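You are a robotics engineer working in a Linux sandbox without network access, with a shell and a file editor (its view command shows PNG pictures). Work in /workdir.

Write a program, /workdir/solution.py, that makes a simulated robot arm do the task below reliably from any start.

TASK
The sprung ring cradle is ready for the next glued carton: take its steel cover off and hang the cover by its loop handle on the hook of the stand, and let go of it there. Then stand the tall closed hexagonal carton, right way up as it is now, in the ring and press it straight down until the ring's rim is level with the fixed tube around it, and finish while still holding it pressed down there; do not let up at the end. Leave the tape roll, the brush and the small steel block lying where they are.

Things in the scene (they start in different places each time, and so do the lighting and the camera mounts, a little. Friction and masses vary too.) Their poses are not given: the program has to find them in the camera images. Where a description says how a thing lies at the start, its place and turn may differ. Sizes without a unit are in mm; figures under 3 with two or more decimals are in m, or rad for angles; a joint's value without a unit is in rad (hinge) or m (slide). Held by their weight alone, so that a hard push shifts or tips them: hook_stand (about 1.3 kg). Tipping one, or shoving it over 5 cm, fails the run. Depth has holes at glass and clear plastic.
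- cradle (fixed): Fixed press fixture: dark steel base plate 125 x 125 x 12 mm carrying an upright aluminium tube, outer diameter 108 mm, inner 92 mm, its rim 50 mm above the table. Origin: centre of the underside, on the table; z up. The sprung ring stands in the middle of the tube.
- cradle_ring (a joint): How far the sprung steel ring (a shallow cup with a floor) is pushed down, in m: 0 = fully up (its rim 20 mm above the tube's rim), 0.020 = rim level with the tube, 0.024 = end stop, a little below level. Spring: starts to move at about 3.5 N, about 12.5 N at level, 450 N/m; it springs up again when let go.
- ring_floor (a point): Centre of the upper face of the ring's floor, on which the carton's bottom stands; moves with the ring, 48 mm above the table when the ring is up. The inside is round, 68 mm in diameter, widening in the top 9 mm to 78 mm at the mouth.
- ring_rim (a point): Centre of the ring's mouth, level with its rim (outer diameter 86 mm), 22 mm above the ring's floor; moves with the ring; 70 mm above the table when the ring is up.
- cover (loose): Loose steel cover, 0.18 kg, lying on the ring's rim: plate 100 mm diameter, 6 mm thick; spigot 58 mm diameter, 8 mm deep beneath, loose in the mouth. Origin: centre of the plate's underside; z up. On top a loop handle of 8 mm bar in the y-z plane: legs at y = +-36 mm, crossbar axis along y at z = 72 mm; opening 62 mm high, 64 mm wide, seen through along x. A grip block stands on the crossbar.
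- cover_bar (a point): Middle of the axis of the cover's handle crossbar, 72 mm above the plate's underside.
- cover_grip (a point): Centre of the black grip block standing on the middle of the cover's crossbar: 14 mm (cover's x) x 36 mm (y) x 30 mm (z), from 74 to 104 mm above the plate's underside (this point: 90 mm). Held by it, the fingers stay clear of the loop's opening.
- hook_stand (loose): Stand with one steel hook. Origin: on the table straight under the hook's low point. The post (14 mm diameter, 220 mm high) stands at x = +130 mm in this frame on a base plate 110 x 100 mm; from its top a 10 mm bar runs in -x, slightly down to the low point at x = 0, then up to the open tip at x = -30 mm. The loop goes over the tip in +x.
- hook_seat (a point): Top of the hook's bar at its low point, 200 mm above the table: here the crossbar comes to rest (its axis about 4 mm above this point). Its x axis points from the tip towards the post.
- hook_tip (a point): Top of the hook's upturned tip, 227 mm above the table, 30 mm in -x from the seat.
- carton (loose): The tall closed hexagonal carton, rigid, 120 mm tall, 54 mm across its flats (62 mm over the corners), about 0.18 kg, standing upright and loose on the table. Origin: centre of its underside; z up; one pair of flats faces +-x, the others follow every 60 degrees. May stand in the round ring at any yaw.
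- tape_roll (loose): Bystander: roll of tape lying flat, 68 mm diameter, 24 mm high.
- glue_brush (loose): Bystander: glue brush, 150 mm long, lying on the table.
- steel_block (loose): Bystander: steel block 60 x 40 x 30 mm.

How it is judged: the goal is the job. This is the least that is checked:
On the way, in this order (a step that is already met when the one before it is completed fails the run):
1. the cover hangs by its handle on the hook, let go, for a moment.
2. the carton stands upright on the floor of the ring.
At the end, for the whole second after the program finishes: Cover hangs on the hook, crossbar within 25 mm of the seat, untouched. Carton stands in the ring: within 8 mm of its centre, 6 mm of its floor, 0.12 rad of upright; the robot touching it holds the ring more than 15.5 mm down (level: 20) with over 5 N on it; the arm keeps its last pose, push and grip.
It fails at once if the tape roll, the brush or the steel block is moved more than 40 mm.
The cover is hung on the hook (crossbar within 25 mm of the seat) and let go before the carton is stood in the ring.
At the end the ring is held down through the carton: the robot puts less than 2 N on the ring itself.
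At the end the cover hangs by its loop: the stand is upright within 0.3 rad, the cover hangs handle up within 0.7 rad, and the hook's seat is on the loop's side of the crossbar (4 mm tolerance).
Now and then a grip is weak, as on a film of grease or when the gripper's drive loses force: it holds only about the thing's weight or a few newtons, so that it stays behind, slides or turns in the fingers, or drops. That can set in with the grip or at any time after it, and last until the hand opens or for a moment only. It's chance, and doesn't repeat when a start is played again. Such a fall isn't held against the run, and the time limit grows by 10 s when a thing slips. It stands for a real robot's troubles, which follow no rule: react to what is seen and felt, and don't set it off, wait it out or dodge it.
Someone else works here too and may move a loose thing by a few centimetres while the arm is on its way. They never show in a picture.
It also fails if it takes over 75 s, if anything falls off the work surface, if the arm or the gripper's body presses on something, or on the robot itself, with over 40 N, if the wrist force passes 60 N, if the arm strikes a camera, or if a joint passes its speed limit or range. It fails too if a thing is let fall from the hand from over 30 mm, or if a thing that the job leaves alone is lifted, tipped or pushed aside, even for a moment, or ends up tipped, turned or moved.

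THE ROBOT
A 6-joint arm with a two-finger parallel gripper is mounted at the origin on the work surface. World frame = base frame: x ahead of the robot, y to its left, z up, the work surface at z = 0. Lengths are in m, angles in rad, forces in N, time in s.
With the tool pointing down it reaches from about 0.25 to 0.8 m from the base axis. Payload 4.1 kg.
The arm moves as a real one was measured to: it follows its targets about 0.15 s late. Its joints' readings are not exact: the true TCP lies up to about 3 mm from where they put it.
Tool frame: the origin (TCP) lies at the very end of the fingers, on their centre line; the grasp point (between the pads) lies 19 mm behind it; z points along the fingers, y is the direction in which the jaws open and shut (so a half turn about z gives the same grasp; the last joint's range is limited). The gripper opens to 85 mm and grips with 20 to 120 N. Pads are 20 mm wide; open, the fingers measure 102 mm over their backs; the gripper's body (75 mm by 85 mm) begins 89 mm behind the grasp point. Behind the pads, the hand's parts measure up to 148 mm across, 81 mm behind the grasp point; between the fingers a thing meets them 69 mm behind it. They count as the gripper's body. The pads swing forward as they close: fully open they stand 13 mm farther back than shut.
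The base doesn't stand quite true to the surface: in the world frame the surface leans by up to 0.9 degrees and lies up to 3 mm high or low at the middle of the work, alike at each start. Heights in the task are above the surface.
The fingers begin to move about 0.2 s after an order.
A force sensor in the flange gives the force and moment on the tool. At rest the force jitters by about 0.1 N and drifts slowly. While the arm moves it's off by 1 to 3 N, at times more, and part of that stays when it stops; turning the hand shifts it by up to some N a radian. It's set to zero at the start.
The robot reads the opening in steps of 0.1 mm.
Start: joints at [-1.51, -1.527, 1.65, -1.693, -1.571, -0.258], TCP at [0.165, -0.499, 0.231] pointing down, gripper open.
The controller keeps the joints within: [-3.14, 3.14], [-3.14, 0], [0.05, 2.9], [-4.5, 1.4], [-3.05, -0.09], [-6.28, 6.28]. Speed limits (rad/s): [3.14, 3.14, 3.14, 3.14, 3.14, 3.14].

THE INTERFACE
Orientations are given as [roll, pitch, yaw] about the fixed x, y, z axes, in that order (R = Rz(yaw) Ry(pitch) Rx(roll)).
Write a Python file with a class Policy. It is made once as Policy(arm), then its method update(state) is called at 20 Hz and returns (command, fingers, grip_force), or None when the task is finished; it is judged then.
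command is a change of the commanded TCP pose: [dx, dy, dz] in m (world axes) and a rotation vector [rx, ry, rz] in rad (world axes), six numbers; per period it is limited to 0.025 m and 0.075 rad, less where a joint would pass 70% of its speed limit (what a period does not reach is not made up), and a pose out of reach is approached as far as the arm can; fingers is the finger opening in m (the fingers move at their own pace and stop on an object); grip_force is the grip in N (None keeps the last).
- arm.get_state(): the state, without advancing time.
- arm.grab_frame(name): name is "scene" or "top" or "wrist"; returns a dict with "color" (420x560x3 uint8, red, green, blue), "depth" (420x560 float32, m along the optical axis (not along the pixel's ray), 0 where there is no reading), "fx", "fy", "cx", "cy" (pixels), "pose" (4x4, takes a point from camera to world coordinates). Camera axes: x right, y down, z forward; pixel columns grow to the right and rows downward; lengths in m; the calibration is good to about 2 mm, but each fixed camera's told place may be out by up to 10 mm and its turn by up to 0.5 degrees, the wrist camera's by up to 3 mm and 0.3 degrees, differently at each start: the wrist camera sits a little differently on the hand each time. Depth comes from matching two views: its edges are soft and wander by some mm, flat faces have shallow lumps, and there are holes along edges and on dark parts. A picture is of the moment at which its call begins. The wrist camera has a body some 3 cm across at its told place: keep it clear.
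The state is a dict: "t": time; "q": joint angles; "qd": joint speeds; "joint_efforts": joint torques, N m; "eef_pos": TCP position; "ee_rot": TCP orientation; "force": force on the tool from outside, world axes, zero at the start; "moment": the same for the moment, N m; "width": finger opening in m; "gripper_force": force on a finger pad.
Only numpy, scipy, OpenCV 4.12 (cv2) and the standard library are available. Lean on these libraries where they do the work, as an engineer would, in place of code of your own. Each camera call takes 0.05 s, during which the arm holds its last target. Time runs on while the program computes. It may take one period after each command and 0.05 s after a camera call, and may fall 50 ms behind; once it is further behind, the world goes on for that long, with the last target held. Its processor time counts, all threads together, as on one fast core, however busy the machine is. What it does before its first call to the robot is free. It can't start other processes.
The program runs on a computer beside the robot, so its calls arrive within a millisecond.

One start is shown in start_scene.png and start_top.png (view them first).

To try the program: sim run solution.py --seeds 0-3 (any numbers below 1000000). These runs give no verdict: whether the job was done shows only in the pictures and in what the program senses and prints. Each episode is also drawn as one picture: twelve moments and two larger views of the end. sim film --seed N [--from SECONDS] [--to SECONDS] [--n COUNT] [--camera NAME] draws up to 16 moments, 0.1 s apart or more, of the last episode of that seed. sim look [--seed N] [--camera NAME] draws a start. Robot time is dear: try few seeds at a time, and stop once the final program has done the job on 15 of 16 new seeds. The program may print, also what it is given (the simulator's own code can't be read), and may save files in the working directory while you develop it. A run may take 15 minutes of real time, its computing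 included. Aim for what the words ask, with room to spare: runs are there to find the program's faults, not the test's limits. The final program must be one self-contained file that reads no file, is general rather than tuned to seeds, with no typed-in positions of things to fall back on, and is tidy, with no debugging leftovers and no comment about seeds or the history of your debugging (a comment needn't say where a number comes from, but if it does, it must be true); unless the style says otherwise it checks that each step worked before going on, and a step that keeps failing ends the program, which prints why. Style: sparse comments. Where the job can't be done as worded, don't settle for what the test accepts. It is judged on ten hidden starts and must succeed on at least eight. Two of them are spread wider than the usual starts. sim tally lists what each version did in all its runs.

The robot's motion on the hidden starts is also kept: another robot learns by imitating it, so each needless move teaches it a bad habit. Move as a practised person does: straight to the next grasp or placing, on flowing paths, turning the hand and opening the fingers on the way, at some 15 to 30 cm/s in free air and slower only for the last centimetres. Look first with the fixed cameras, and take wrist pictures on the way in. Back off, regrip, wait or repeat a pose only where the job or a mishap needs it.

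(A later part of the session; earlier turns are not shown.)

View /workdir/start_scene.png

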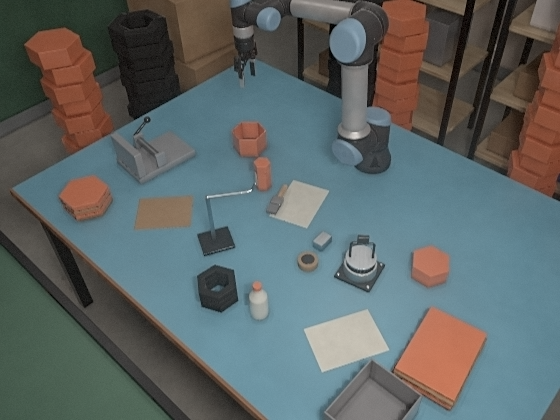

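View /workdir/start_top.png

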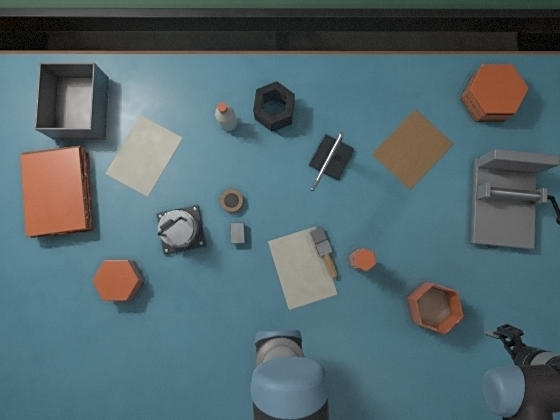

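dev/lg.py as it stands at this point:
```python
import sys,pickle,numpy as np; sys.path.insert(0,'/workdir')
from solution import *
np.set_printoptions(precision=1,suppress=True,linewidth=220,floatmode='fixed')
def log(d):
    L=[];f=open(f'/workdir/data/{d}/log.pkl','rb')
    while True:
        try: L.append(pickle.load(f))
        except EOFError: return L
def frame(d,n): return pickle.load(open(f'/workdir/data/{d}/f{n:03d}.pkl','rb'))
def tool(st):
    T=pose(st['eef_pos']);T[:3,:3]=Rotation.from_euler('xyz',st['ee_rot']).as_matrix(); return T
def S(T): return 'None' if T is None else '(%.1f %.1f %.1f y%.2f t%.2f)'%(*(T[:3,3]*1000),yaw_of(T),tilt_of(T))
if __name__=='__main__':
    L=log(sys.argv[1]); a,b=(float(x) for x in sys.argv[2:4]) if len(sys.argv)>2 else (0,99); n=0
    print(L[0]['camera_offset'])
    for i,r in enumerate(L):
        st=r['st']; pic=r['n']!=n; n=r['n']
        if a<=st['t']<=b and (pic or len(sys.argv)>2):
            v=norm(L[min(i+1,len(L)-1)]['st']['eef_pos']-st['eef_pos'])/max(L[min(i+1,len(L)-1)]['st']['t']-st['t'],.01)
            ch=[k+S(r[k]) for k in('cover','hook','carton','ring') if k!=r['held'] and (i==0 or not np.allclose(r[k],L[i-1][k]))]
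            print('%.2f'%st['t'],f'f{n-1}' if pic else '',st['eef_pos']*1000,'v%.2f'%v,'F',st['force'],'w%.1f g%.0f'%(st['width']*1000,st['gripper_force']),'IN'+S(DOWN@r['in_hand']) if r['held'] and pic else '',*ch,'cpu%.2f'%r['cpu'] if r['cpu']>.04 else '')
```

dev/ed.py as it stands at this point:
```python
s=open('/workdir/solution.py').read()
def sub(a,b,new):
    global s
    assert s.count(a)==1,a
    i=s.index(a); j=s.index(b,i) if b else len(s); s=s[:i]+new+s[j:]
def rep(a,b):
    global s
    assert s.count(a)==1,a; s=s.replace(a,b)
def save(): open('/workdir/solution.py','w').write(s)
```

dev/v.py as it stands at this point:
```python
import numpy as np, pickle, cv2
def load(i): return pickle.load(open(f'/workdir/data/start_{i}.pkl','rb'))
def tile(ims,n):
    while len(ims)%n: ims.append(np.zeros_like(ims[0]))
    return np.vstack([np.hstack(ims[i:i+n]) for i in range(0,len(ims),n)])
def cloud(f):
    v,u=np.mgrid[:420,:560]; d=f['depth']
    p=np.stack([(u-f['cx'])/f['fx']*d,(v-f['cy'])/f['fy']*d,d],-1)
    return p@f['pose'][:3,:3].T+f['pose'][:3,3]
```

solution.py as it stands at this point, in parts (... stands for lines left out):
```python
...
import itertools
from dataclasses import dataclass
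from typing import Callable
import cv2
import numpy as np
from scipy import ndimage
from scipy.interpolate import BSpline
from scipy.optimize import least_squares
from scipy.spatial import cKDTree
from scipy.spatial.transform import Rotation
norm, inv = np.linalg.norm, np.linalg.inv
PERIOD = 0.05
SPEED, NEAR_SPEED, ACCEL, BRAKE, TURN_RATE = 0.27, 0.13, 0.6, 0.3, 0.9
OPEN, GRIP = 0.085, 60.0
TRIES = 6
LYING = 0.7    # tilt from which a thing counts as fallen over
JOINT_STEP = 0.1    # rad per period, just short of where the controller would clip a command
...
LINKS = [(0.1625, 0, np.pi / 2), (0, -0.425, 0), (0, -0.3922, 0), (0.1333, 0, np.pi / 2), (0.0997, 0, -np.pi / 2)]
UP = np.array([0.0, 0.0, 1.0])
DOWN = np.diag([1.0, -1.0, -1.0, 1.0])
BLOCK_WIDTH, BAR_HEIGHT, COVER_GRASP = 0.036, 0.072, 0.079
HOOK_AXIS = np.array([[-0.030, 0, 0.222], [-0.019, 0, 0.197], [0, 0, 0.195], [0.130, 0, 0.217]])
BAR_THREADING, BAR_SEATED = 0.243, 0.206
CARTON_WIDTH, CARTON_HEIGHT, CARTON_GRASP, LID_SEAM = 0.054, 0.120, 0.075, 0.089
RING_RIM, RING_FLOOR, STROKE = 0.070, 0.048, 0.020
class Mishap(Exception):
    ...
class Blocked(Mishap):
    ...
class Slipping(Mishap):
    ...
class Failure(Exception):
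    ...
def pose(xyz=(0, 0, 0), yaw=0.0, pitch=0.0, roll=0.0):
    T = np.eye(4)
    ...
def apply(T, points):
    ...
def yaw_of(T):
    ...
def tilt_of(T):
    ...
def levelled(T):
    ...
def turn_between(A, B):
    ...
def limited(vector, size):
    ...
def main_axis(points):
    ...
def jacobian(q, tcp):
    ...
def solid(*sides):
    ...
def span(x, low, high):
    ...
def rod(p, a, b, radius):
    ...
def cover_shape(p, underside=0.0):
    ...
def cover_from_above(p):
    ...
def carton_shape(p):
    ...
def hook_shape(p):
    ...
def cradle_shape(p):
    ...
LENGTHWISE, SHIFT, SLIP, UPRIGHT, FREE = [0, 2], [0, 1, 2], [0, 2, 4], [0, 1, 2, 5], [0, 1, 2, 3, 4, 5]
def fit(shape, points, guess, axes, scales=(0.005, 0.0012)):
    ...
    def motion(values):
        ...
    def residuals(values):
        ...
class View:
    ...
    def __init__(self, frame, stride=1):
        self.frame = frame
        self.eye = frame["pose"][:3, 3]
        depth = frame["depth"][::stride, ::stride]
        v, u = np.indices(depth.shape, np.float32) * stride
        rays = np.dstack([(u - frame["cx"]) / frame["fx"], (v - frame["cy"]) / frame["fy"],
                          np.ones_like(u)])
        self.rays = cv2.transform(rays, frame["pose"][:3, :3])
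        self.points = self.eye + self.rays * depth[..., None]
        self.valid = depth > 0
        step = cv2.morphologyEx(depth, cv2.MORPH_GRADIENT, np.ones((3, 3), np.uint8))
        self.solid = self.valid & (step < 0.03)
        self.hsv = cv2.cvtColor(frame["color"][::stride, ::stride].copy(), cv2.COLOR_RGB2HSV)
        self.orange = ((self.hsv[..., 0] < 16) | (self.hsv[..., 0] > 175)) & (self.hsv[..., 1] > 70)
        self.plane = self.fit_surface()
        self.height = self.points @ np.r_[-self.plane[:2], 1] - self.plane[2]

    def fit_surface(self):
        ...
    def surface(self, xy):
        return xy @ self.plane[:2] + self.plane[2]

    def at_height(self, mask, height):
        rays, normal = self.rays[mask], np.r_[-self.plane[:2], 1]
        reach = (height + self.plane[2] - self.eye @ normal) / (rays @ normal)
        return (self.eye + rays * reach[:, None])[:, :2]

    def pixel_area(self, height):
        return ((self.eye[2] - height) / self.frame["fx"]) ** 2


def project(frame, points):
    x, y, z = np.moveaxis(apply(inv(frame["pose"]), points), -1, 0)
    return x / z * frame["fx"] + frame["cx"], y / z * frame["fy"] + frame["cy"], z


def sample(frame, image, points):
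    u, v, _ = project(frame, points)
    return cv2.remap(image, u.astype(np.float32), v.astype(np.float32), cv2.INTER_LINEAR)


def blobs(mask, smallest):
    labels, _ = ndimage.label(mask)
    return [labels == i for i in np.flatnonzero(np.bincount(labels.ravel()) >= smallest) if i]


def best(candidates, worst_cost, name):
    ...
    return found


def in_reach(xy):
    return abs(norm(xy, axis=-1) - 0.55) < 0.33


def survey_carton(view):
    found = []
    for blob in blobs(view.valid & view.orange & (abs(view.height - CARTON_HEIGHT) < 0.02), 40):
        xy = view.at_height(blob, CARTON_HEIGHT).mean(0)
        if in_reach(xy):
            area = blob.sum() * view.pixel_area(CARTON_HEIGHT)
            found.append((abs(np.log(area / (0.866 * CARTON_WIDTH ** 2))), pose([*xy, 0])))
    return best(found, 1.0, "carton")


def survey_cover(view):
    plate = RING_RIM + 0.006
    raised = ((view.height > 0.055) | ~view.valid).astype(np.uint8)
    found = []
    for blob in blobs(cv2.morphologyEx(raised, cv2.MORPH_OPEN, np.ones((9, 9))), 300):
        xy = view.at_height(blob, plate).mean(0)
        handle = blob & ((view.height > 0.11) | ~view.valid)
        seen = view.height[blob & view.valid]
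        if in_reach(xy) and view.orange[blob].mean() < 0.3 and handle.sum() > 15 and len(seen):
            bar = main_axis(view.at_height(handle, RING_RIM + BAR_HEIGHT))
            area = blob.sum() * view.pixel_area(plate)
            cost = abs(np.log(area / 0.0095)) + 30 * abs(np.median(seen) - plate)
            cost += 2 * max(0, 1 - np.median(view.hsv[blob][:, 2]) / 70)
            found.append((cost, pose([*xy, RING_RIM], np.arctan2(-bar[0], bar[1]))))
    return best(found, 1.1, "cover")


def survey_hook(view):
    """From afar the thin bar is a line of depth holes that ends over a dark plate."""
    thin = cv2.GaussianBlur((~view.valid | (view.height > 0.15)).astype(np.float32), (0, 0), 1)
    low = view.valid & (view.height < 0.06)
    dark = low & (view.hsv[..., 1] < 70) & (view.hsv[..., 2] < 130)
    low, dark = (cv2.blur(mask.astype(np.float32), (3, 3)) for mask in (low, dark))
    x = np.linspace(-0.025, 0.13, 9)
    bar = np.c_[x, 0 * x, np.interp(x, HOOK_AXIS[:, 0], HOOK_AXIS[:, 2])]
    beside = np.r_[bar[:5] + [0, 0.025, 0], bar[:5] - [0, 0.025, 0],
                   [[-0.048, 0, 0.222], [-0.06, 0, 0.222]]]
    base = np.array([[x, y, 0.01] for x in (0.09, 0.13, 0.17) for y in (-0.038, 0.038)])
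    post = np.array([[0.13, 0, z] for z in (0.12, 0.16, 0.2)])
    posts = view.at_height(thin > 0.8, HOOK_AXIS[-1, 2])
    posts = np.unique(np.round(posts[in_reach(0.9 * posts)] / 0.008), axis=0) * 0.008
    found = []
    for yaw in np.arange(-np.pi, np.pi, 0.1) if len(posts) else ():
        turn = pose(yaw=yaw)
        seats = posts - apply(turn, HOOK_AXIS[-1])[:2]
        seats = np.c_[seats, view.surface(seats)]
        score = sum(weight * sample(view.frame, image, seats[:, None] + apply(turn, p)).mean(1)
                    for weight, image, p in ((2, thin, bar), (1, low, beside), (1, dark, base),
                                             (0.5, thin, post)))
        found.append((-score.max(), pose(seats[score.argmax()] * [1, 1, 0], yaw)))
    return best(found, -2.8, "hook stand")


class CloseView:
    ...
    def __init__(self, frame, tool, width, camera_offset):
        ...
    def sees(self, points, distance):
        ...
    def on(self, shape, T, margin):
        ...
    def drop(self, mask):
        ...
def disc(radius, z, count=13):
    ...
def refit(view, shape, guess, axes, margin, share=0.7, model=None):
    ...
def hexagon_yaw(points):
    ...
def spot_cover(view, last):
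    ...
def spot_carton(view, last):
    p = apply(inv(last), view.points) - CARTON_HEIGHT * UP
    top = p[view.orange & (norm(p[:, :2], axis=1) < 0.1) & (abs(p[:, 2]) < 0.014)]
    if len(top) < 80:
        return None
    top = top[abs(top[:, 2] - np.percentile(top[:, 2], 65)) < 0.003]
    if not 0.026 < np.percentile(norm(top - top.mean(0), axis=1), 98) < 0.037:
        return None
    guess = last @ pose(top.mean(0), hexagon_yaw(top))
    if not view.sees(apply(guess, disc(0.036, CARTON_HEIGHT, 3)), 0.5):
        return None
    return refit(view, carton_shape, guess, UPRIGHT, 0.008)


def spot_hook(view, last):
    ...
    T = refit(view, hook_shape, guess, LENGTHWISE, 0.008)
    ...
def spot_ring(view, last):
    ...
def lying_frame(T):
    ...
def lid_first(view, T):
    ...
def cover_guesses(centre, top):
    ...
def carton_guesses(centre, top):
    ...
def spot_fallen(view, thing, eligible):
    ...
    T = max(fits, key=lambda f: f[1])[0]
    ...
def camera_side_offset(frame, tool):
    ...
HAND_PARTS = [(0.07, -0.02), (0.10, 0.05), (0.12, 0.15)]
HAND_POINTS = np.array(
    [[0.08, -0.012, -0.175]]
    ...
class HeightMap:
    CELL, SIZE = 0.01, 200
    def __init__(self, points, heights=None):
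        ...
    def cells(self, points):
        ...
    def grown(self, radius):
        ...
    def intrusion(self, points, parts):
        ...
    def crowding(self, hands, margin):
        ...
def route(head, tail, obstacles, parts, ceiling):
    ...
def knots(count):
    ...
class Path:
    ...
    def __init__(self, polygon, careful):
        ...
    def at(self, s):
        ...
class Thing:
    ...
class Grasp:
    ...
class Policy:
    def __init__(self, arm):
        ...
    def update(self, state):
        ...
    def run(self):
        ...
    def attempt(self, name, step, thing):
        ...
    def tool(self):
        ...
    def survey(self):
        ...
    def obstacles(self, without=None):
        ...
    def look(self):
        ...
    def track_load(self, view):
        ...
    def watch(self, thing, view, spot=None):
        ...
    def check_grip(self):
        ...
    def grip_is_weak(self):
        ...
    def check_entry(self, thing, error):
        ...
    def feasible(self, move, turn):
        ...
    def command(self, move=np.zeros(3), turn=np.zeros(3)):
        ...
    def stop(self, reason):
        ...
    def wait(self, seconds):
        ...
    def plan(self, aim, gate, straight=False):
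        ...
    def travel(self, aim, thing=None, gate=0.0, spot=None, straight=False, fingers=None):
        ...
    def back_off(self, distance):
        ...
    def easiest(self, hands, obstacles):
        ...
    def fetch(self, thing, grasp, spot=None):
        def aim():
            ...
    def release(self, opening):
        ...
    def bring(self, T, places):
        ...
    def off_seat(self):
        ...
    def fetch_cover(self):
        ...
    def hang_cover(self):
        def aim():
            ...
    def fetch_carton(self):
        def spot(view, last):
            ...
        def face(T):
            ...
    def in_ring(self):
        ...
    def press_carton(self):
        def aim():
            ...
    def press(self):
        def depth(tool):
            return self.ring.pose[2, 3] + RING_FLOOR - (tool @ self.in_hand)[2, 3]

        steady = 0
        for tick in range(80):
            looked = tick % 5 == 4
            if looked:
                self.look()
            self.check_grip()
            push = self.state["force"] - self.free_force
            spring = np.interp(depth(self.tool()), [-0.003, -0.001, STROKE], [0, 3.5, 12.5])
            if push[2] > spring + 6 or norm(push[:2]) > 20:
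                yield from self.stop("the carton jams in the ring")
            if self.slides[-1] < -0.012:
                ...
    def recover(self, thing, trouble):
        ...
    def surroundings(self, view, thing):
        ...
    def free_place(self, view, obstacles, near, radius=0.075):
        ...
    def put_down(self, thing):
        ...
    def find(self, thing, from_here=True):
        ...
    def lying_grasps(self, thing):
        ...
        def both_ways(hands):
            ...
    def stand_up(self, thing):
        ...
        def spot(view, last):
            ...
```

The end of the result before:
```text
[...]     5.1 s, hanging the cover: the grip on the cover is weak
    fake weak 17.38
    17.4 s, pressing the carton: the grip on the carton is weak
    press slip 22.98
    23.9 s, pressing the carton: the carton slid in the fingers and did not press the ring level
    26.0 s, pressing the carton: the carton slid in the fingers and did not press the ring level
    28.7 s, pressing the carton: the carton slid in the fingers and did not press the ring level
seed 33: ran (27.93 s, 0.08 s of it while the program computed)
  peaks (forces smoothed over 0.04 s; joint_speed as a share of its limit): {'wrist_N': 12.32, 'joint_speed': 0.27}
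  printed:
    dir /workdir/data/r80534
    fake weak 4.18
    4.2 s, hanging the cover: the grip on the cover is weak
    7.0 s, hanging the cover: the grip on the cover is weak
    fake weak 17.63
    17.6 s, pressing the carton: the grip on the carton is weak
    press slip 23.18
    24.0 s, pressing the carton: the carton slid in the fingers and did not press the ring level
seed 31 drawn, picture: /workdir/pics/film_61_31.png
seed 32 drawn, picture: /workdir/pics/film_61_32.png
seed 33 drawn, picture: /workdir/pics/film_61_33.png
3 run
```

```bash
cd /workdir; python3 dev/lg.py r47954 22.6 29 | cut -c1-170; python3 dev/lg.py r80534 6.6 8.5| cut -c1-170
```

```text
0.001547592578321974
22.62  [508.9 -22.3 134.9] v0.04 F [ 1.9  1.7 -1.7] w51.9 g64  
22.68  [508.9 -22.3 133.0] v0.04 F [ 1.9  1.0 -1.4] w51.9 g64  
22.73 f61 [508.9 -22.3 131.1] v0.04 F [ 2.9  0.9 -1.7] w51.9 g64 IN(0.6 0.0 -75.2 y-0.00 t0.01) 
22.82  [508.9 -22.3 127.5] v0.03 F [ 2.4  1.5 -1.6] w51.9 g64  
22.88  [508.9 -22.3 126.2] v0.03 F [ 2.7  1.9 -1.2] w51.9 g64  
22.93  [508.9 -22.3 124.6] v0.03 F [ 2.1  1.6 -0.7] w51.9 g64  
22.98  [509.0 -22.3 123.0] v0.03 F [1.0 2.4 2.8] w51.9 g64  
23.02 f62 [509.1 -22.3 121.3] v0.03 F [0.9 2.4 3.1] w51.9 g64 IN(0.1 0.0 -75.3 y-0.00 t0.01) 
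23.12  [509.1 -22.4 117.9] v0.03 F [0.7 2.2 5.0] w51.9 g64  
23.18  [509.2 -22.4 116.6] v0.03 F [0.6 2.1 5.5] w51.9 g64  
23.23  [509.2 -22.4 115.1] v0.03 F [0.3 1.9 6.7] w51.9 g64  
23.27  [509.2 -22.4 113.4] v0.04 F [0.2 2.1 7.0] w51.9 g65  
23.32 f63 [509.2 -22.4 111.6] v0.04 F [1.5 3.0 2.9] w54.4 g2 IN(0.1 0.0 -72.4 y-0.00 t0.01) 
23.43  [509.2 -22.4 108.0] v0.03 F [2.3 2.1 4.3] w54.5 g2  
23.48  [509.3 -22.4 106.6] v0.03 F [2.1 2.0 5.1] w54.5 g2  
23.52  [509.3 -22.4 105.1] v0.03 F [1.9 2.3 4.9] w54.5 g2  
23.57  [509.3 -22.4 103.6] v0.02 F [2.0 2.1 4.8] w54.5 g2  
23.62 f65 [509.3 -22.4 102.4] v0.01 F [1.8 2.2 5.3] w54.5 g3 IN(-0.2 0.0 -62.2 y-0.00 t0.01) 
23.77  [509.3 -22.4 101.2] v0.00 F [1.7 2.0 5.8] w54.5 g3  
23.82  [509.3 -22.4 101.5] v0.02 F [1.7 2.0 5.7] w54.5 g3  
23.88  [509.2 -22.4 102.4] v0.03 F [1.9 2.4 4.9] w54.5 g3  
23.93  [509.2 -22.4 103.8] v0.03 F [1.9 1.9 4.5] w54.5 g2  carton(508.6 -22.6 48.2 y0.40 t0.00) 
23.98  [509.2 -22.4 105.4] v0.03 F [2.5 1.8 3.0] w54.5 g2  
24.02  [509.3 -22.3 106.9] v0.02 F [1.8 2.3 3.1] w54.5 g2  
24.07  [509.2 -22.3 107.8] v0.01 F [1.6 2.2 2.5] w54.5 g2  
24.12  [509.2 -22.3 108.3] v0.00 F [2.1 1.8 1.8] w54.5 g2  
24.18  [509.1 -22.3 108.4] v0.00 F [ 2.4  1.4 -0.2] w60.5 g0  
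24.23  [509.0 -22.3 108.5] v0.00 F [ 2.0  1.4 -0.3] w68.0 g0  
24.27 f66 [509.1 -22.3 108.5] v0.00 F [ 2.2  1.4 -0.4] w75.5 g0  cpu0.09
24.38  [509.0 -22.3 108.6] v0.00 F [ 2.3  1.5 -0.5] w84.9 g0  
24.43  [509.0 -22.3 108.6] v0.00 F [ 2.1  1.4 -0.5] w85.0 g0  
24.48 f67 [509.0 -22.3 108.6] v0.00 F [ 2.5  1.4 -0.4] w85.0 g0  carton(509.4 -23.7 48.2 y0.40 t0.02) 
24.57  [509.0 -22.3 108.6] v0.01 F [ 2.2  1.5 -0.6] w85.0 g0  
24.62  [509.0 -22.3 108.9] v0.02 F [ 2.3  1.5 -0.6] w85.0 g0  
24.68  [509.0 -22.4 109.9] v0.04 F [ 2.1  2.3 -0.6] w85.0 g0  
24.73  [509.0 -22.6 111.8] v0.05 F [ 2.1  2.0 -0.7] w85.0 g0  
24.77  [509.1 -22.9 114.2] v0.05 F [ 2.3  1.4 -0.4] w85.0 g0  
24.82  [509.3 -23.1 116.7] v0.04 F [ 2.3  0.8 -0.0] w85.0 g0  
24.88  [509.4 -23.3 118.9] v0.04 F [ 2.7  1.3 -0.2] w85.0 g0  
24.93  [509.4 -23.5 120.7] v0.02 F [2.2 1.3 0.1] w85.0 g0  
24.98  [509.5 -23.6 121.9] v0.01 F [ 2.3  1.1 -0.4] w85.0 g0  
25.02  [509.5 -23.7 122.6] v0.01 F [ 2.2  1.2 -0.1] w85.0 g0  
25.07  [509.5 -23.7 122.9] v0.00 F [ 2.2  1.1 -0.4] w85.0 g0  
25.12  [509.5 -23.7 123.1] v0.00 F [ 2.1  1.2 -0.5] w79.0 g0  
25.18  [509.5 -23.7 123.2] v0.00 F [ 2.1  1.4 -0.5] w71.7 g0  
25.23  [509.4 -23.7 123.2] v0.00 F [ 2.1  1.7 -0.6] w64.1 g0  
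25.27  [509.4 -23.7 123.2] v0.00 F [ 2.0  3.4 -0.3] w56.6 g0  
25.32  [509.5 -23.8 123.3] v0.00 F [2.2 2.0 1.2] w51.9 g65  
25.38  [509.5 -23.7 123.3] v0.00 F [2.1 2.0 1.5] w51.9 g65  
25.43  [509.5 -23.8 123.4] v0.01 F [1.8 2.1 1.6] w51.9 g65  
25.48  [509.6 -23.7 123.0] v0.02 F [1.6 2.1 2.1] w51.9 g65  
25.52  [509.6 -23.8 122.0] v0.03 F [1.7 2.3 2.6] w51.9 g65  
25.57 f68 [509.6 -23.8 120.6] v0.03 F [2.2 1.2 2.0] w53.4 g19 IN(-0.5 0.0 -74.4 y-0.00 t0.00) 
25.68  [509.5 -23.8 117.3] v0.03 F [2.3 1.3 1.0] w53.7 g10  
25.73  [509.5 -23.8 116.0] v0.03 F [2.6 1.3 1.3] w53.7 g10  
25.77  [509.5 -23.8 114.5] v0.03 F [2.2 1.5 1.7] w53.7 g10  
25.82  [509.6 -23.8 112.8] v0.04 F [2.1 1.0 1.5] w53.8 g10  
25.88 f70 [509.5 -23.8 111.0] v0.03 F [2.4 1.6 1.2] w53.8 g10 IN(-0.0 0.0 -60.4 y-0.00 t0.00) 
26.02  [509.5 -23.8 106.4] v0.00 F [2.4 1.0 1.1] w53.8 g10  carton(508.6 -22.6 48.2 y0.40 t0.00) 
26.07  [509.4 -23.8 106.2] v0.01 F [2.3 0.6 0.0] w53.8 g10  
26.12  [509.4 -23.8 106.5] v0.01 F [ 2.2  1.2 -0.4] w53.8 g10  
26.18  [509.4 -23.8 106.8] v0.00 F [ 2.1  1.4 -0.0] w53.8 g10  
26.23  [509.4 -23.8 107.0] v0.00 F [ 2.3  1.5 -0.1] w53.8 g9  
26.27  [509.4 -23.7 107.1] v0.00 F [2.1 1.7 0.7] w59.7 g0  
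26.32  [509.4 -23.7 107.2] v0.00 F [2.4 1.5 0.7] w67.2 g0  
26.38  [509.4 -23.7 107.2] v0.00 F [2.2 1.5 0.7] w74.8 g0  
26.43 f71 [509.4 -23.7 107.2] v0.00 F [2.0 1.4 0.5] w82.3 g0  cpu0.10
26.52  [509.4 -23.7 107.2] v0.00 F [2.2 1.4 0.6] w85.0 g0  
26.57  [509.4 -23.7 107.2] v0.00 F [2.4 1.3 0.5] w85.0 g0  
26.62 f72 [509.4 -23.7 107.2] v0.00 F [2.4 1.4 0.6] w85.0 g0  carton(509.4 -24.2 48.2 y0.41 t0.02) 
26.73  [509.4 -23.7 107.2] v0.01 F [2.3 1.5 0.4] w85.0 g0  
26.77  [509.4 -23.7 107.5] v0.02 F [2.5 1.2 0.2] w85.0 g0  
26.82  [509.3 -23.8 108.5] v0.04 F [ 2.5  1.4 -0.7] w85.0 g0  
26.88  [509.3 -23.8 110.5] v0.05 F [ 2.0  1.7 -0.7] w85.0 g0  
26.93  [509.4 -23.9 113.1] v0.05 F [ 2.3  1.5 -0.5] w85.0 g0  
26.98  [509.4 -24.0 115.7] v0.05 F [ 2.4  1.5 -0.5] w85.0 g0  
27.02  [509.4 -24.1 118.1] v0.04 F [1.8 1.9 0.2] w85.0 g0  
27.07  [509.5 -24.1 120.1] v0.03 F [2.5 1.3 0.1] w85.0 g0  
27.12  [509.5 -24.2 121.5] v0.02 F [2.3 1.3 0.1] w85.0 g0  
27.18  [509.5 -24.2 122.3] v0.01 F [1.7 1.5 0.1] w85.0 g0  
27.23  [509.4 -24.2 122.7] v0.00 F [1.8 1.4 0.2] w85.0 g0  
27.27  [509.4 -24.2 123.0] v0.00 F [ 2.1  1.4 -0.3] w79.0 g0  
27.32  [509.4 -24.2 123.1] v0.00 F [ 2.1  1.4 -0.5] w71.7 g0  
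27.38  [509.4 -24.2 123.1] v0.00 F [ 2.1  1.5 -0.2] w64.1 g0  
27.43  [509.4 -24.2 123.2] v0.00 F [ 1.9  2.9 -0.4] w56.6 g0  
27.48  [509.5 -24.2 123.3] v0.00 F [2.0 1.8 1.7] w51.9 g65  
27.52  [509.5 -24.2 123.3] v0.00 F [1.8 1.4 1.7] w51.9 g65  
27.57  [509.5 -24.2 123.3] v0.01 F [1.8 1.6 1.4] w51.9 g65  
27.62  [509.5 -24.2 123.0] v0.02 F [1.2 2.0 2.4] w51.9 g65  
27.68  [509.5 -24.2 122.0] v0.03 F [1.6 1.8 2.8] w51.9 g65  
27.73 f73 [509.6 -24.3 120.6] v0.03 F [2.4 0.8 3.7] w53.1 g30 IN(0.0 0.0 -74.9 y-0.00 t0.00) 
27.82  [509.6 -24.3 117.4] v0.03 F [1.9 0.8 2.9] w53.2 g27  
27.88  [509.6 -24.4 116.1] v0.03 F [2.0 0.6 3.5] w53.3 g27  
27.93  [509.6 -24.4 114.7] v0.03 F [2.6 1.3 3.3] w53.3 g27  
27.98  [509.7 -24.4 113.0] v0.04 F [3.0 0.9 3.8] w53.3 g27  
28.02 f74 [509.6 -24.4 111.1] v0.04 F [2.5 0.4 3.6] w53.3 g27 IN(0.3 0.0 -65.4 y-0.00 t0.00) 
28.12  [509.6 -24.4 107.5] v0.03 F [2.6 0.8 3.0] w53.4 g27  
28.18  [509.6 -24.4 106.2] v0.03 F [2.6 1.1 3.2] w53.4 g27  
28.23  [509.7 -24.4 104.7] v0.03 F [2.5 0.5 3.4] w53.4 g27  
28.27  [509.7 -24.4 103.0] v0.04 F [2.3 0.8 2.7] w53.6 g27  
28.32 f76 [509.7 -24.4 101.1] v0.03 F [2.4 0.5 3.2] w53.6 g27 IN(-0.1 0.0 -58.2 y-0.00 t0.00) 
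28.48  [509.6 -24.4  96.6] v0.00 F [2.7 0.3 2.5] w53.6 g27  
28.52  [509.5 -24.4  96.4] v0.01 F [3.0 0.3 2.3] w53.6 g27  
28.57  [509.5 -24.4  97.0] v0.03 F [2.8 1.0 1.8] w53.6 g27  
28.62  [509.5 -24.4  98.3] v0.03 F [3.0 0.6 1.2] w53.6 g27  
28.68  [509.3 -24.2  99.7] v0.03 F [ 2.1  1.5 -2.3] w53.6 g26  carton(508.6 -22.6 48.2 y0.41 t0.00) 
28.73  [509.3 -24.2 101.5] v0.03 F [ 2.9  1.3 -2.4] w53.6 g26  
28.77  [509.3 -24.2 103.0] v0.02 F [ 2.5  1.4 -2.3] w53.6 g26  
28.82  [509.3 -24.2 104.0] v0.01 F [ 2.6  1.5 -2.2] w53.6 g26  
28.88  [509.3 -24.2 104.5] v0.01 F [ 2.5  1.5 -2.2] w53.6 g26  
28.93  [509.4 -24.2 104.9] v0.00 F [2.1 1.6 0.1] w59.6 g0  
28.98  [509.4 -24.2 105.0] v0.00 F [2.2 1.7 0.0] w67.1 g0  
0.0008327804954682133
6.63  [ 538.7 -239.9   88.7] v0.00 F [-0.4 -1.4 -0.2] w41.7 g0  
6.68  [ 538.8 -239.8   88.7] v0.01 F [-1.3  2.6 18.8] w34.5 g28  
6.73  [ 539.1 -240.0   89.2] v0.00 F [-1.1 -0.6  5.8] w32.6 g61  
6.78  [ 539.0 -240.0   89.3] v0.00 F [-1.0 -0.6  6.2] w32.6 g61  
6.83  [ 539.0 -240.0   89.3] v0.00 F [-0.7 -0.7  5.5] w32.6 g61  
6.88  [ 538.9 -240.0   89.4] v0.01 F [-0.2 -1.8 -1.1] w32.6 g61  
6.93  [ 538.6 -239.8   90.0] v0.04 F [-0.8 -1.2 -3.5] w34.2 g36  
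6.98 f19 [ 538.5 -239.7   91.9] v0.07 F [ 0.0 -1.7 -2.7] w35.4 g10  cover(538.7 -239.9 9.7 y0.09 t0.00) 
7.08  [ 538.8 -239.9   98.8] v0.05 F [-0.2 -1.5 -0.4] w35.6 g5  
7.13  [ 538.9 -239.9  101.1] v0.02 F [-0.9 -1.2 -0.6] w35.6 g4  
7.18  [ 538.8 -239.9  102.4] v0.01 F [-0.8 -1.4 -0.3] w35.6 g4  
7.23  [ 538.8 -239.9  103.0] v0.01 F [-0.5 -1.0 -0.7] w35.6 g4  
7.28  [ 538.8 -239.9  103.3] v0.00 F [-0.6 -1.7 -0.6] w41.7 g0  
7.33  [ 538.8 -239.9  103.5] v0.00 F [-0.8 -2.0 -0.4] w49.1 g0  
7.38  [ 538.8 -239.9  103.6] v0.00 F [-0.7 -2.0 -0.5] w56.6 g0  
7.43  [ 538.8 -239.9  103.6] v0.00 F [-0.6 -1.8 -0.7] w64.1 g0  
7.48  [ 538.7 -239.9  103.7] v0.00 F [-0.8 -1.9 -0.4] w71.7 g0  
7.53 f20 [ 538.7 -239.9  103.7] v0.00 F [-0.7 -2.0 -0.6] w79.1 g0  cover(538.3 -240.2 9.7 y0.08 t0.02) 
7.63  [ 538.8 -239.9  103.7] v0.01 F [-0.6 -2.0 -0.8] w85.0 g0  
7.68  [ 538.8 -239.9  103.4] v0.02 F [-0.5 -1.9 -0.3] w85.0 g0  
7.73  [ 538.8 -240.0  102.4] v0.04 F [-0.3 -1.6  0.4] w85.0 g0  
7.78  [ 538.7 -240.0  100.4] v0.05 F [-0.4 -1.3  0.5] w85.0 g0  
7.83  [ 538.7 -240.0   98.0] v0.05 F [-0.5 -1.6 -0.4] w79.0 g0  
7.88  [ 538.5 -240.1   95.5] v0.05 F [ 0.2 -1.8 -0.3] w71.7 g0  
7.93  [ 538.5 -240.1   93.2] v0.04 F [-0.8 -1.6  0.4] w70.1 g0  
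7.98  [ 538.4 -240.1   91.4] v0.03 F [-0.6 -1.9 -0.6] w70.0 g0  
8.03  [ 538.3 -240.1   90.1] v0.01 F [-0.5 -1.2 -0.3] w70.0 g0  
8.08  [ 538.3 -240.2   89.4] v0.01 F [-0.9 -1.6  0.4] w70.0 g0  
8.13  [ 538.3 -240.2   89.1] v0.00 F [-0.5 -1.5 -0.0] w70.0 g0  
8.18  [ 538.3 -240.2   88.9] v0.00 F [-0.1 -1.7 -0.0] w64.1 g0  
8.23  [ 538.3 -240.2   88.8] v0.00 F [-0.5 -1.7  0.0] w56.6 g0  
8.28  [ 538.3 -240.2   88.8] v0.00 F [-0.2 -1.7  0.2] w49.1 g0  
8.33  [ 538.3 -240.2   88.7] v0.00 F [-0.4 -1.8  0.1] w41.7 g0  
8.38  [ 538.4 -240.2   88.8] v0.01 F [-1.0  2.6 19.7] w34.5 g28  
8.43  [ 538.6 -240.4   89.3] v0.00 F [-1.2 -0.8  6.1] w32.6 g61  
8.48  [ 538.6 -240.4   89.3] v0.00 F [-1.0 -0.6  6.9] w32.6 g61
```

```bash
cd /workdir/dev; python3 - <<'E'
from ed import *
rep('TRIES = 6','TRIES = 8')
rep('if self.slides[-1] < -0.012:','if self.slides[-1] < -0.012 or self.state["gripper_force"] < 0.25 * GRIP:')
rep('(self.hsv[..., 1] > 70)\n','(self.hsv[..., 1] > 50)\n')
sub('def blobs(','def best(','')
rep('''    found = []
    for blob in blobs(view.valid & view.orange & (abs(view.height - CARTON_HEIGHT) < 0.02), 40):
        xy = view.at_height(blob, CARTON_HEIGHT).mean(0)
        if in_reach(xy):
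            area = blob.sum() * view.pixel_area(CARTON_HEIGHT)
            found.append((abs(np.log(area / (0.866 * CARTON_WIDTH ** 2))), pose([*xy, 0])))
    return best(found, 1.0, "carton")
''','''    found = []
    for spot, xy, radius in round_spots(view, view.orange & (view.height > 0.1), CARTON_HEIGHT):
        cost = abs(radius - 0.027) / 0.01 + abs(np.median(view.height[spot]) - CARTON_HEIGHT) / 0.03
        found.append((cost, pose([*xy, 0])))
    return best(found, 1.3, "carton")
''')
rep('''def survey_carton''','''def round_spots(view, mask, height):
    """The largest discs that fit into the mask: their pixels with depth, centres and radii."""
    mask = cv2.morphologyEx((mask & view.valid).astype(np.uint8), cv2.MORPH_CLOSE, np.ones((5, 5)))
    inside = cv2.GaussianBlur(cv2.distanceTransform(mask, cv2.DIST_L2, 5), (0, 0), 1)
    peaks = (inside > 4) & (inside < 30) & (inside == cv2.dilate(inside, np.ones((15, 15))))
    for (v, u), xy in zip(np.argwhere(peaks), view.at_height(peaks, height)):
        if in_reach(xy):
            spot = cv2.circle(np.zeros_like(mask), (int(u), int(v)), int(inside[v, u]), 1, -1) > 0
            yield spot & view.valid, xy, (inside[v, u] + 1) * (view.eye[2] - height) / view.frame["fx"]


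def survey_carton''')
sub('''    raised = ((view.height > 0.055)''','def survey_hook','''    handles = (view.height > 0.11) | ~view.valid
    raised = cv2.morphologyEx(((view.height > 0.055) & view.valid & ~view.orange).astype(np.uint8),
                              cv2.MORPH_CLOSE, np.ones((9, 9))) > 0
    found = []
    for spot, xy, radius in round_spots(view, raised, plate):
        bar = view.at_height(cv2.erode(handles.astype(np.uint8), np.ones((2, 2))) > 0, RING_RIM + BAR_HEIGHT)
        bar = bar[norm(bar - xy, axis=1) < 0.042]
        if len(bar) > 10:
            cost = abs(radius - 0.05) / 0.015 + abs(np.median(view.height[spot]) - plate) / 0.02
            cost += 2 * max(0, 1 - np.median(view.hsv[spot, 2]) / 70)
            x, y = main_axis(bar)
            found.append((cost, pose([*xy, RING_RIM], np.arctan2(-x, y))))
    return best(found, 1.3, "cover")


''')
rep('''    raised = cv2.morphologyEx(((view.height > 0.055) & view.valid & ~view.orange).astype(np.uint8),
                              cv2.MORPH_CLOSE, np.ones((9, 9))) > 0
    found = []
    for spot, xy, radius in round_spots(view, raised, plate):
        bar = view.at_height(cv2.erode(handles.astype(np.uint8), np.ones((2, 2))) > 0, RING_RIM + BAR_HEIGHT)
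        bar = bar[norm(bar - xy, axis=1) < 0.042]
''','''    handles = view.at_height(ndimage.binary_opening(handles, np.ones((2, 2))), RING_RIM + BAR_HEIGHT)
    found = []
    for spot, xy, radius in round_spots(view, ~view.orange & (view.height > 0.055), plate):
        bar = handles[norm(handles - xy, axis=1) < 0.042]
''')
rep('cv2.MORPH_CLOSE, np.ones((5, 5)))\n    inside','cv2.MORPH_CLOSE, np.ones((9, 9)))\n    inside')
rep('''    def pixel_area(self, height):
        return ((self.eye[2] - height) / self.frame["fx"]) ** 2

''','')
rep('''    dark = low & (view.hsv[..., 1] < 70) & (view.hsv[..., 2] < 130)
''','''    dark = (low & (view.hsv[..., 1] < 70)) * np.where(view.hsv[..., 2] < 130, 1, 0.5)
''')
sub('''    top = p[view.orange &''','''    if not 0.026 <''','''    level = (norm(p[:, :2], axis=1) < 0.1) & (abs(p[:, 2]) < 0.014)
    top = p[level & view.orange]
    for _ in range(3):
        if len(top) < 80:
            return None
        centre, z = np.median(top[:, :2], axis=0), np.percentile(top[:, 2], 65)
        top = p[level & (norm(p[:, :2] - centre, axis=1) < 0.042) & (abs(p[:, 2] - z) < 0.003)]
''')
rep('    if not 0.026 < np.percentile','    if len(top) < 80 or not 0.026 < np.percentile')
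save()
E
cat > t9.py <<'E'
from lg import *
import solution as so, glob, time
from v import load
ob=so.best
def best(c,w,n):
    c=sorted(c,key=lambda x:x[0]); b=c[0]; o=[x[0] for x in c if norm(x[1][:2,3]-b[1][:2,3])>.05][:1]
    print('%s %.2f/%s'%(n[:5],b[0],'%.2f'%o[0] if o else '-'),end='  '); return ob(c,w,n)
so.best=best
F=[(None,load(i)['top']) for i in range(12)]+[(d[-6:],frame(d[-6:],1)[1]) for d in sorted(glob.glob('/workdir/data/r*'))]
for d,f in F:
    t=time.time(); v=View(f); a,b,c=survey_carton(v),survey_cover(v),survey_hook(v); t=time.time()-t
    if d:
        L=log(d); cv=[r for r in L if r['held']=='cover']; ca=[i for i,r in enumerate(L) if r['held']=='carton']
        if cv: print('cov',(cv[0]['cover'][:2,3]-b[:2,3])*1000,'%.2f'%((yaw_of(cv[0]['cover'])-yaw_of(b)+1.57)%np.pi-1.57),end=' ')
        if ca: print('car',(L[ca[0]]['carton'][:2,3]-a[:2,3])*1000,'hook',(L[-1]['hook'][:2,3]-c[:2,3])*1000,end='')
    print(' t%.2f'%t)
E
OMP_NUM_THREADS=1 python3 t9.py
```

```text
carto 0.36/-  cover 0.39/3.15  hook  -4.12/-3.22   t0.14
carto 0.46/-  cover 0.58/2.27  hook  -4.28/-3.15   t0.12
carto 0.58/-  cover 0.45/3.10  hook  -4.31/-3.46   t0.11
carto 0.45/-  cover 0.29/2.19  hook  -4.12/-3.26   t0.11
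carto 0.29/-  cover 0.23/2.29  hook  -4.31/-3.59   t0.10
carto 0.57/-  cover 0.48/2.50  hook  -4.09/-3.50   t0.10
carto 0.32/-  cover 0.51/2.85  hook  -4.12/-3.32   t0.11
carto 0.31/-  cover 0.57/2.22  hook  -3.71/-3.41   t0.11
carto 0.39/-  cover 0.47/2.60  hook  -4.12/-3.40   t0.11
carto 0.45/-  cover 0.61/2.18  hook  -3.87/-3.33   t0.12
carto 0.63/-  cover 0.30/2.89  hook  -3.85/-3.27   t0.10
carto 0.43/-  cover 0.44/3.01  hook  -3.99/-3.22   t0.10
carto 0.58/-  cover 0.27/2.35  hook  -4.44/-3.60  cov [5.5 1.1] -0.04 car [6.4 4.2] hook [7.4 4.3] t0.10
carto 0.55/-  cover 0.39/2.20  hook  -3.84/-3.46  cov [-7.5 -4.7] 0.13 car [-3.6 -2.0] hook [-18.2 -29.8] t0.10
carto 0.43/-  cover 0.53/2.68  hook  -4.29/-3.40  cov [-5.5 -9.0] -0.22 car [-9.0 -5.2] hook [-7.8 -8.6] t0.10
carto 0.44/-  cover 0.22/2.84  hook  -3.80/-3.46  cov [ 1.3 -5.1] -0.07 car [ 0.3 -8.9] hook [-3.8 -7.4] t0.12
carto 0.57/-  cover 0.48/2.31  hook  -3.91/-3.33  cov [7.3 1.2] -0.02 car [10.8  3.4] hook [19.6  3.6] t0.13
carto 0.51/-  cover 0.42/3.24  hook  -3.69/-3.14  cov [-0.7  7.5] -0.02 car [3.6 5.2] hook [-19.6  35.2] t0.10
carto 0.52/-  cover 0.63/2.40  hook  -4.12/-3.12  cov [-11.3  -2.3] 0.16 car [-5.0  2.2] hook [-0.2 -5.6] t0.11
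carto 0.41/-  cover 0.77/2.38  hook  -4.14/-3.38  cov [ 9.1 -6.6] -0.03 car [ 8.2 -6.4] hook [11.5 -5.5] t0.09
carto 0.51/-  cover 0.49/3.31  hook  -3.81/-3.33  cov [ 12.3 -10.9] -0.13 car [ 12.4 -19.7] hook [-21.0 -29.4] t0.10
carto 0.50/-  cover 0.39/3.38  hook  -3.67/-3.33  cov [0.2 1.5] 0.07 car [-1.0  2.8] hook [-4.5  6.0] t0.11
carto 0.58/-  cover 0.46/16.64  hook  -4.15/-3.48  cov [2.9 9.8] 0.01 car [8.1 4.6] hook [18.5 24.1] t0.10
carto 0.43/-  cover 0.36/2.48  hook  -3.83/-3.34  cov [ 6.8 -3.0] -0.15 car [9.1 2.8] hook [18.2  8.6] t0.11
carto 0.36/-  cover 0.20/16.82  hook  -4.01/-3.23  cov [  3.1 -15.1] 0.03 car [-0.5 -2.1] hook [  2.9 -12.3] t0.10
carto 0.58/-  cover 0.55/2.33  hook  -3.74/-3.26  cov [-1.2  6.6] -0.09 car [9.2 3.4] hook [29.5  8.5] t0.11
carto 0.42/-  cover 0.45/3.13  hook  -3.96/-3.29  cov [0.4 5.5] 0.07 car [ 0.7 13.3] hook [0.1 4.7] t0.10
carto 0.37/-  cover 0.49/2.50  hook  -4.14/-3.38  cov [ 0.7 -0.1] -0.06  t0.09
carto 0.31/-  cover 0.39/2.31  hook  -4.16/-3.20  cov [ 2.7 -8.2] 0.18 car [-0.4 -4.6] hook [-5.5 -4.8] t0.11
carto 0.25/-  cover 0.29/2.38  hook  -4.22/-3.53  cov [3.2 1.5] -0.02 car [3.6 8.9] hook [1.4 5.6] t0.10
carto 0.65/-  cover 0.38/2.80  hook  -4.18/-3.39  cov [-1.1  3.6] -0.07 car [0.8 2.9] hook [-3.9  6.7] t0.10
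carto 0.41/-  cover 0.33/2.40  hook  -4.00/-3.19  cov [ 8.7 -1.7] -0.14 car [4.6 9.9] hook [17.5 -6.8] t0.10
carto 0.47/-  cover 0.43/2.35  hook  -4.04/-3.45  cov [-8.0  3.5] 0.00 car [-6.1  0.3] hook [-41.7  23.7] t0.10
carto 0.57/-  cover 0.56/17.18  hook  -4.05/-3.16  cov [-10.4   0.4] -0.17 car [-10.7  -3.4] hook [-15.4   0.8] t0.10
carto 0.41/-  cover 0.60/3.12  hook  -3.79/-3.20  cov [9.9 3.5] -0.06 car [12.1 -2.6] hook [ 2.6 -2.1] t0.10
carto 0.61/-  cover 0.58/2.98  hook  -4.39/-3.39  cov [ 6.0 -7.1] 0.15 car [  8.2 -17.1] hook [  6.6 -17.0] t0.10
carto 0.44/-  cover 0.27/2.42  hook  -4.17/-3.26  cov [-10.5  -7.6] -0.01 car [-11.1  -5.3] hook [-13.7  -6.6] t0.10
carto 0.54/-  cover 0.39/2.17  hook  -4.06/-3.17  cov [0.6 7.4] 0.08 car [6.4 8.6] hook [-19.2  24.5] t0.11
carto 0.49/-  cover 0.60/2.24  hook  -4.18/-3.35  cov [14.8 -7.8] -0.08 car [ 12.2 -11.0] hook [ 19.9 -13.0] t0.10
carto 0.39/-  cover 0.52/2.52  hook  -4.16/-3.26  cov [ 5.4 -1.0] 0.06 car [3.9 0.5] hook [-0.9  1.2] t0.10
carto 0.37/-  cover 0.45/2.81  hook  -3.74/-3.23  cov [2.0 2.7] -0.07 car [ 0.4 -5.9] hook [-3.1  1.5] t0.09
carto 0.68/-  cover 0.28/2.26  hook  -3.96/-3.14  cov [-9.5 -9.6] 0.09 car [-8.3 -2.8] hook [-14.2  -0.3] t0.10
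carto 0.41/-  cover 0.66/16.92  hook  -3.47/-3.18  cov [-2.1  0.4] 0.06 car [2.7 1.6] hook [5.5 0.4] t0.10
carto 0.45/-  cover 0.30/2.37  hook  -4.23/-3.26  cov [-9.4 -4.6] -0.02 car [-6.1  2.0] hook [-18.2   1.7] t0.09
carto 0.23/-  cover 0.34/2.67  hook  -4.18/-3.49  cov [ 1.1 -4.9] -0.11 car [0.7 3.9] hook [ 7.7 -9.3] t0.10
carto 0.50/-  cover 0.59/2.30  hook  -4.12/-3.12  cov [-10.5  -1.7] 0.24 car [-6.8 -1.4] hook [-16.9   1.7] t0.10
```

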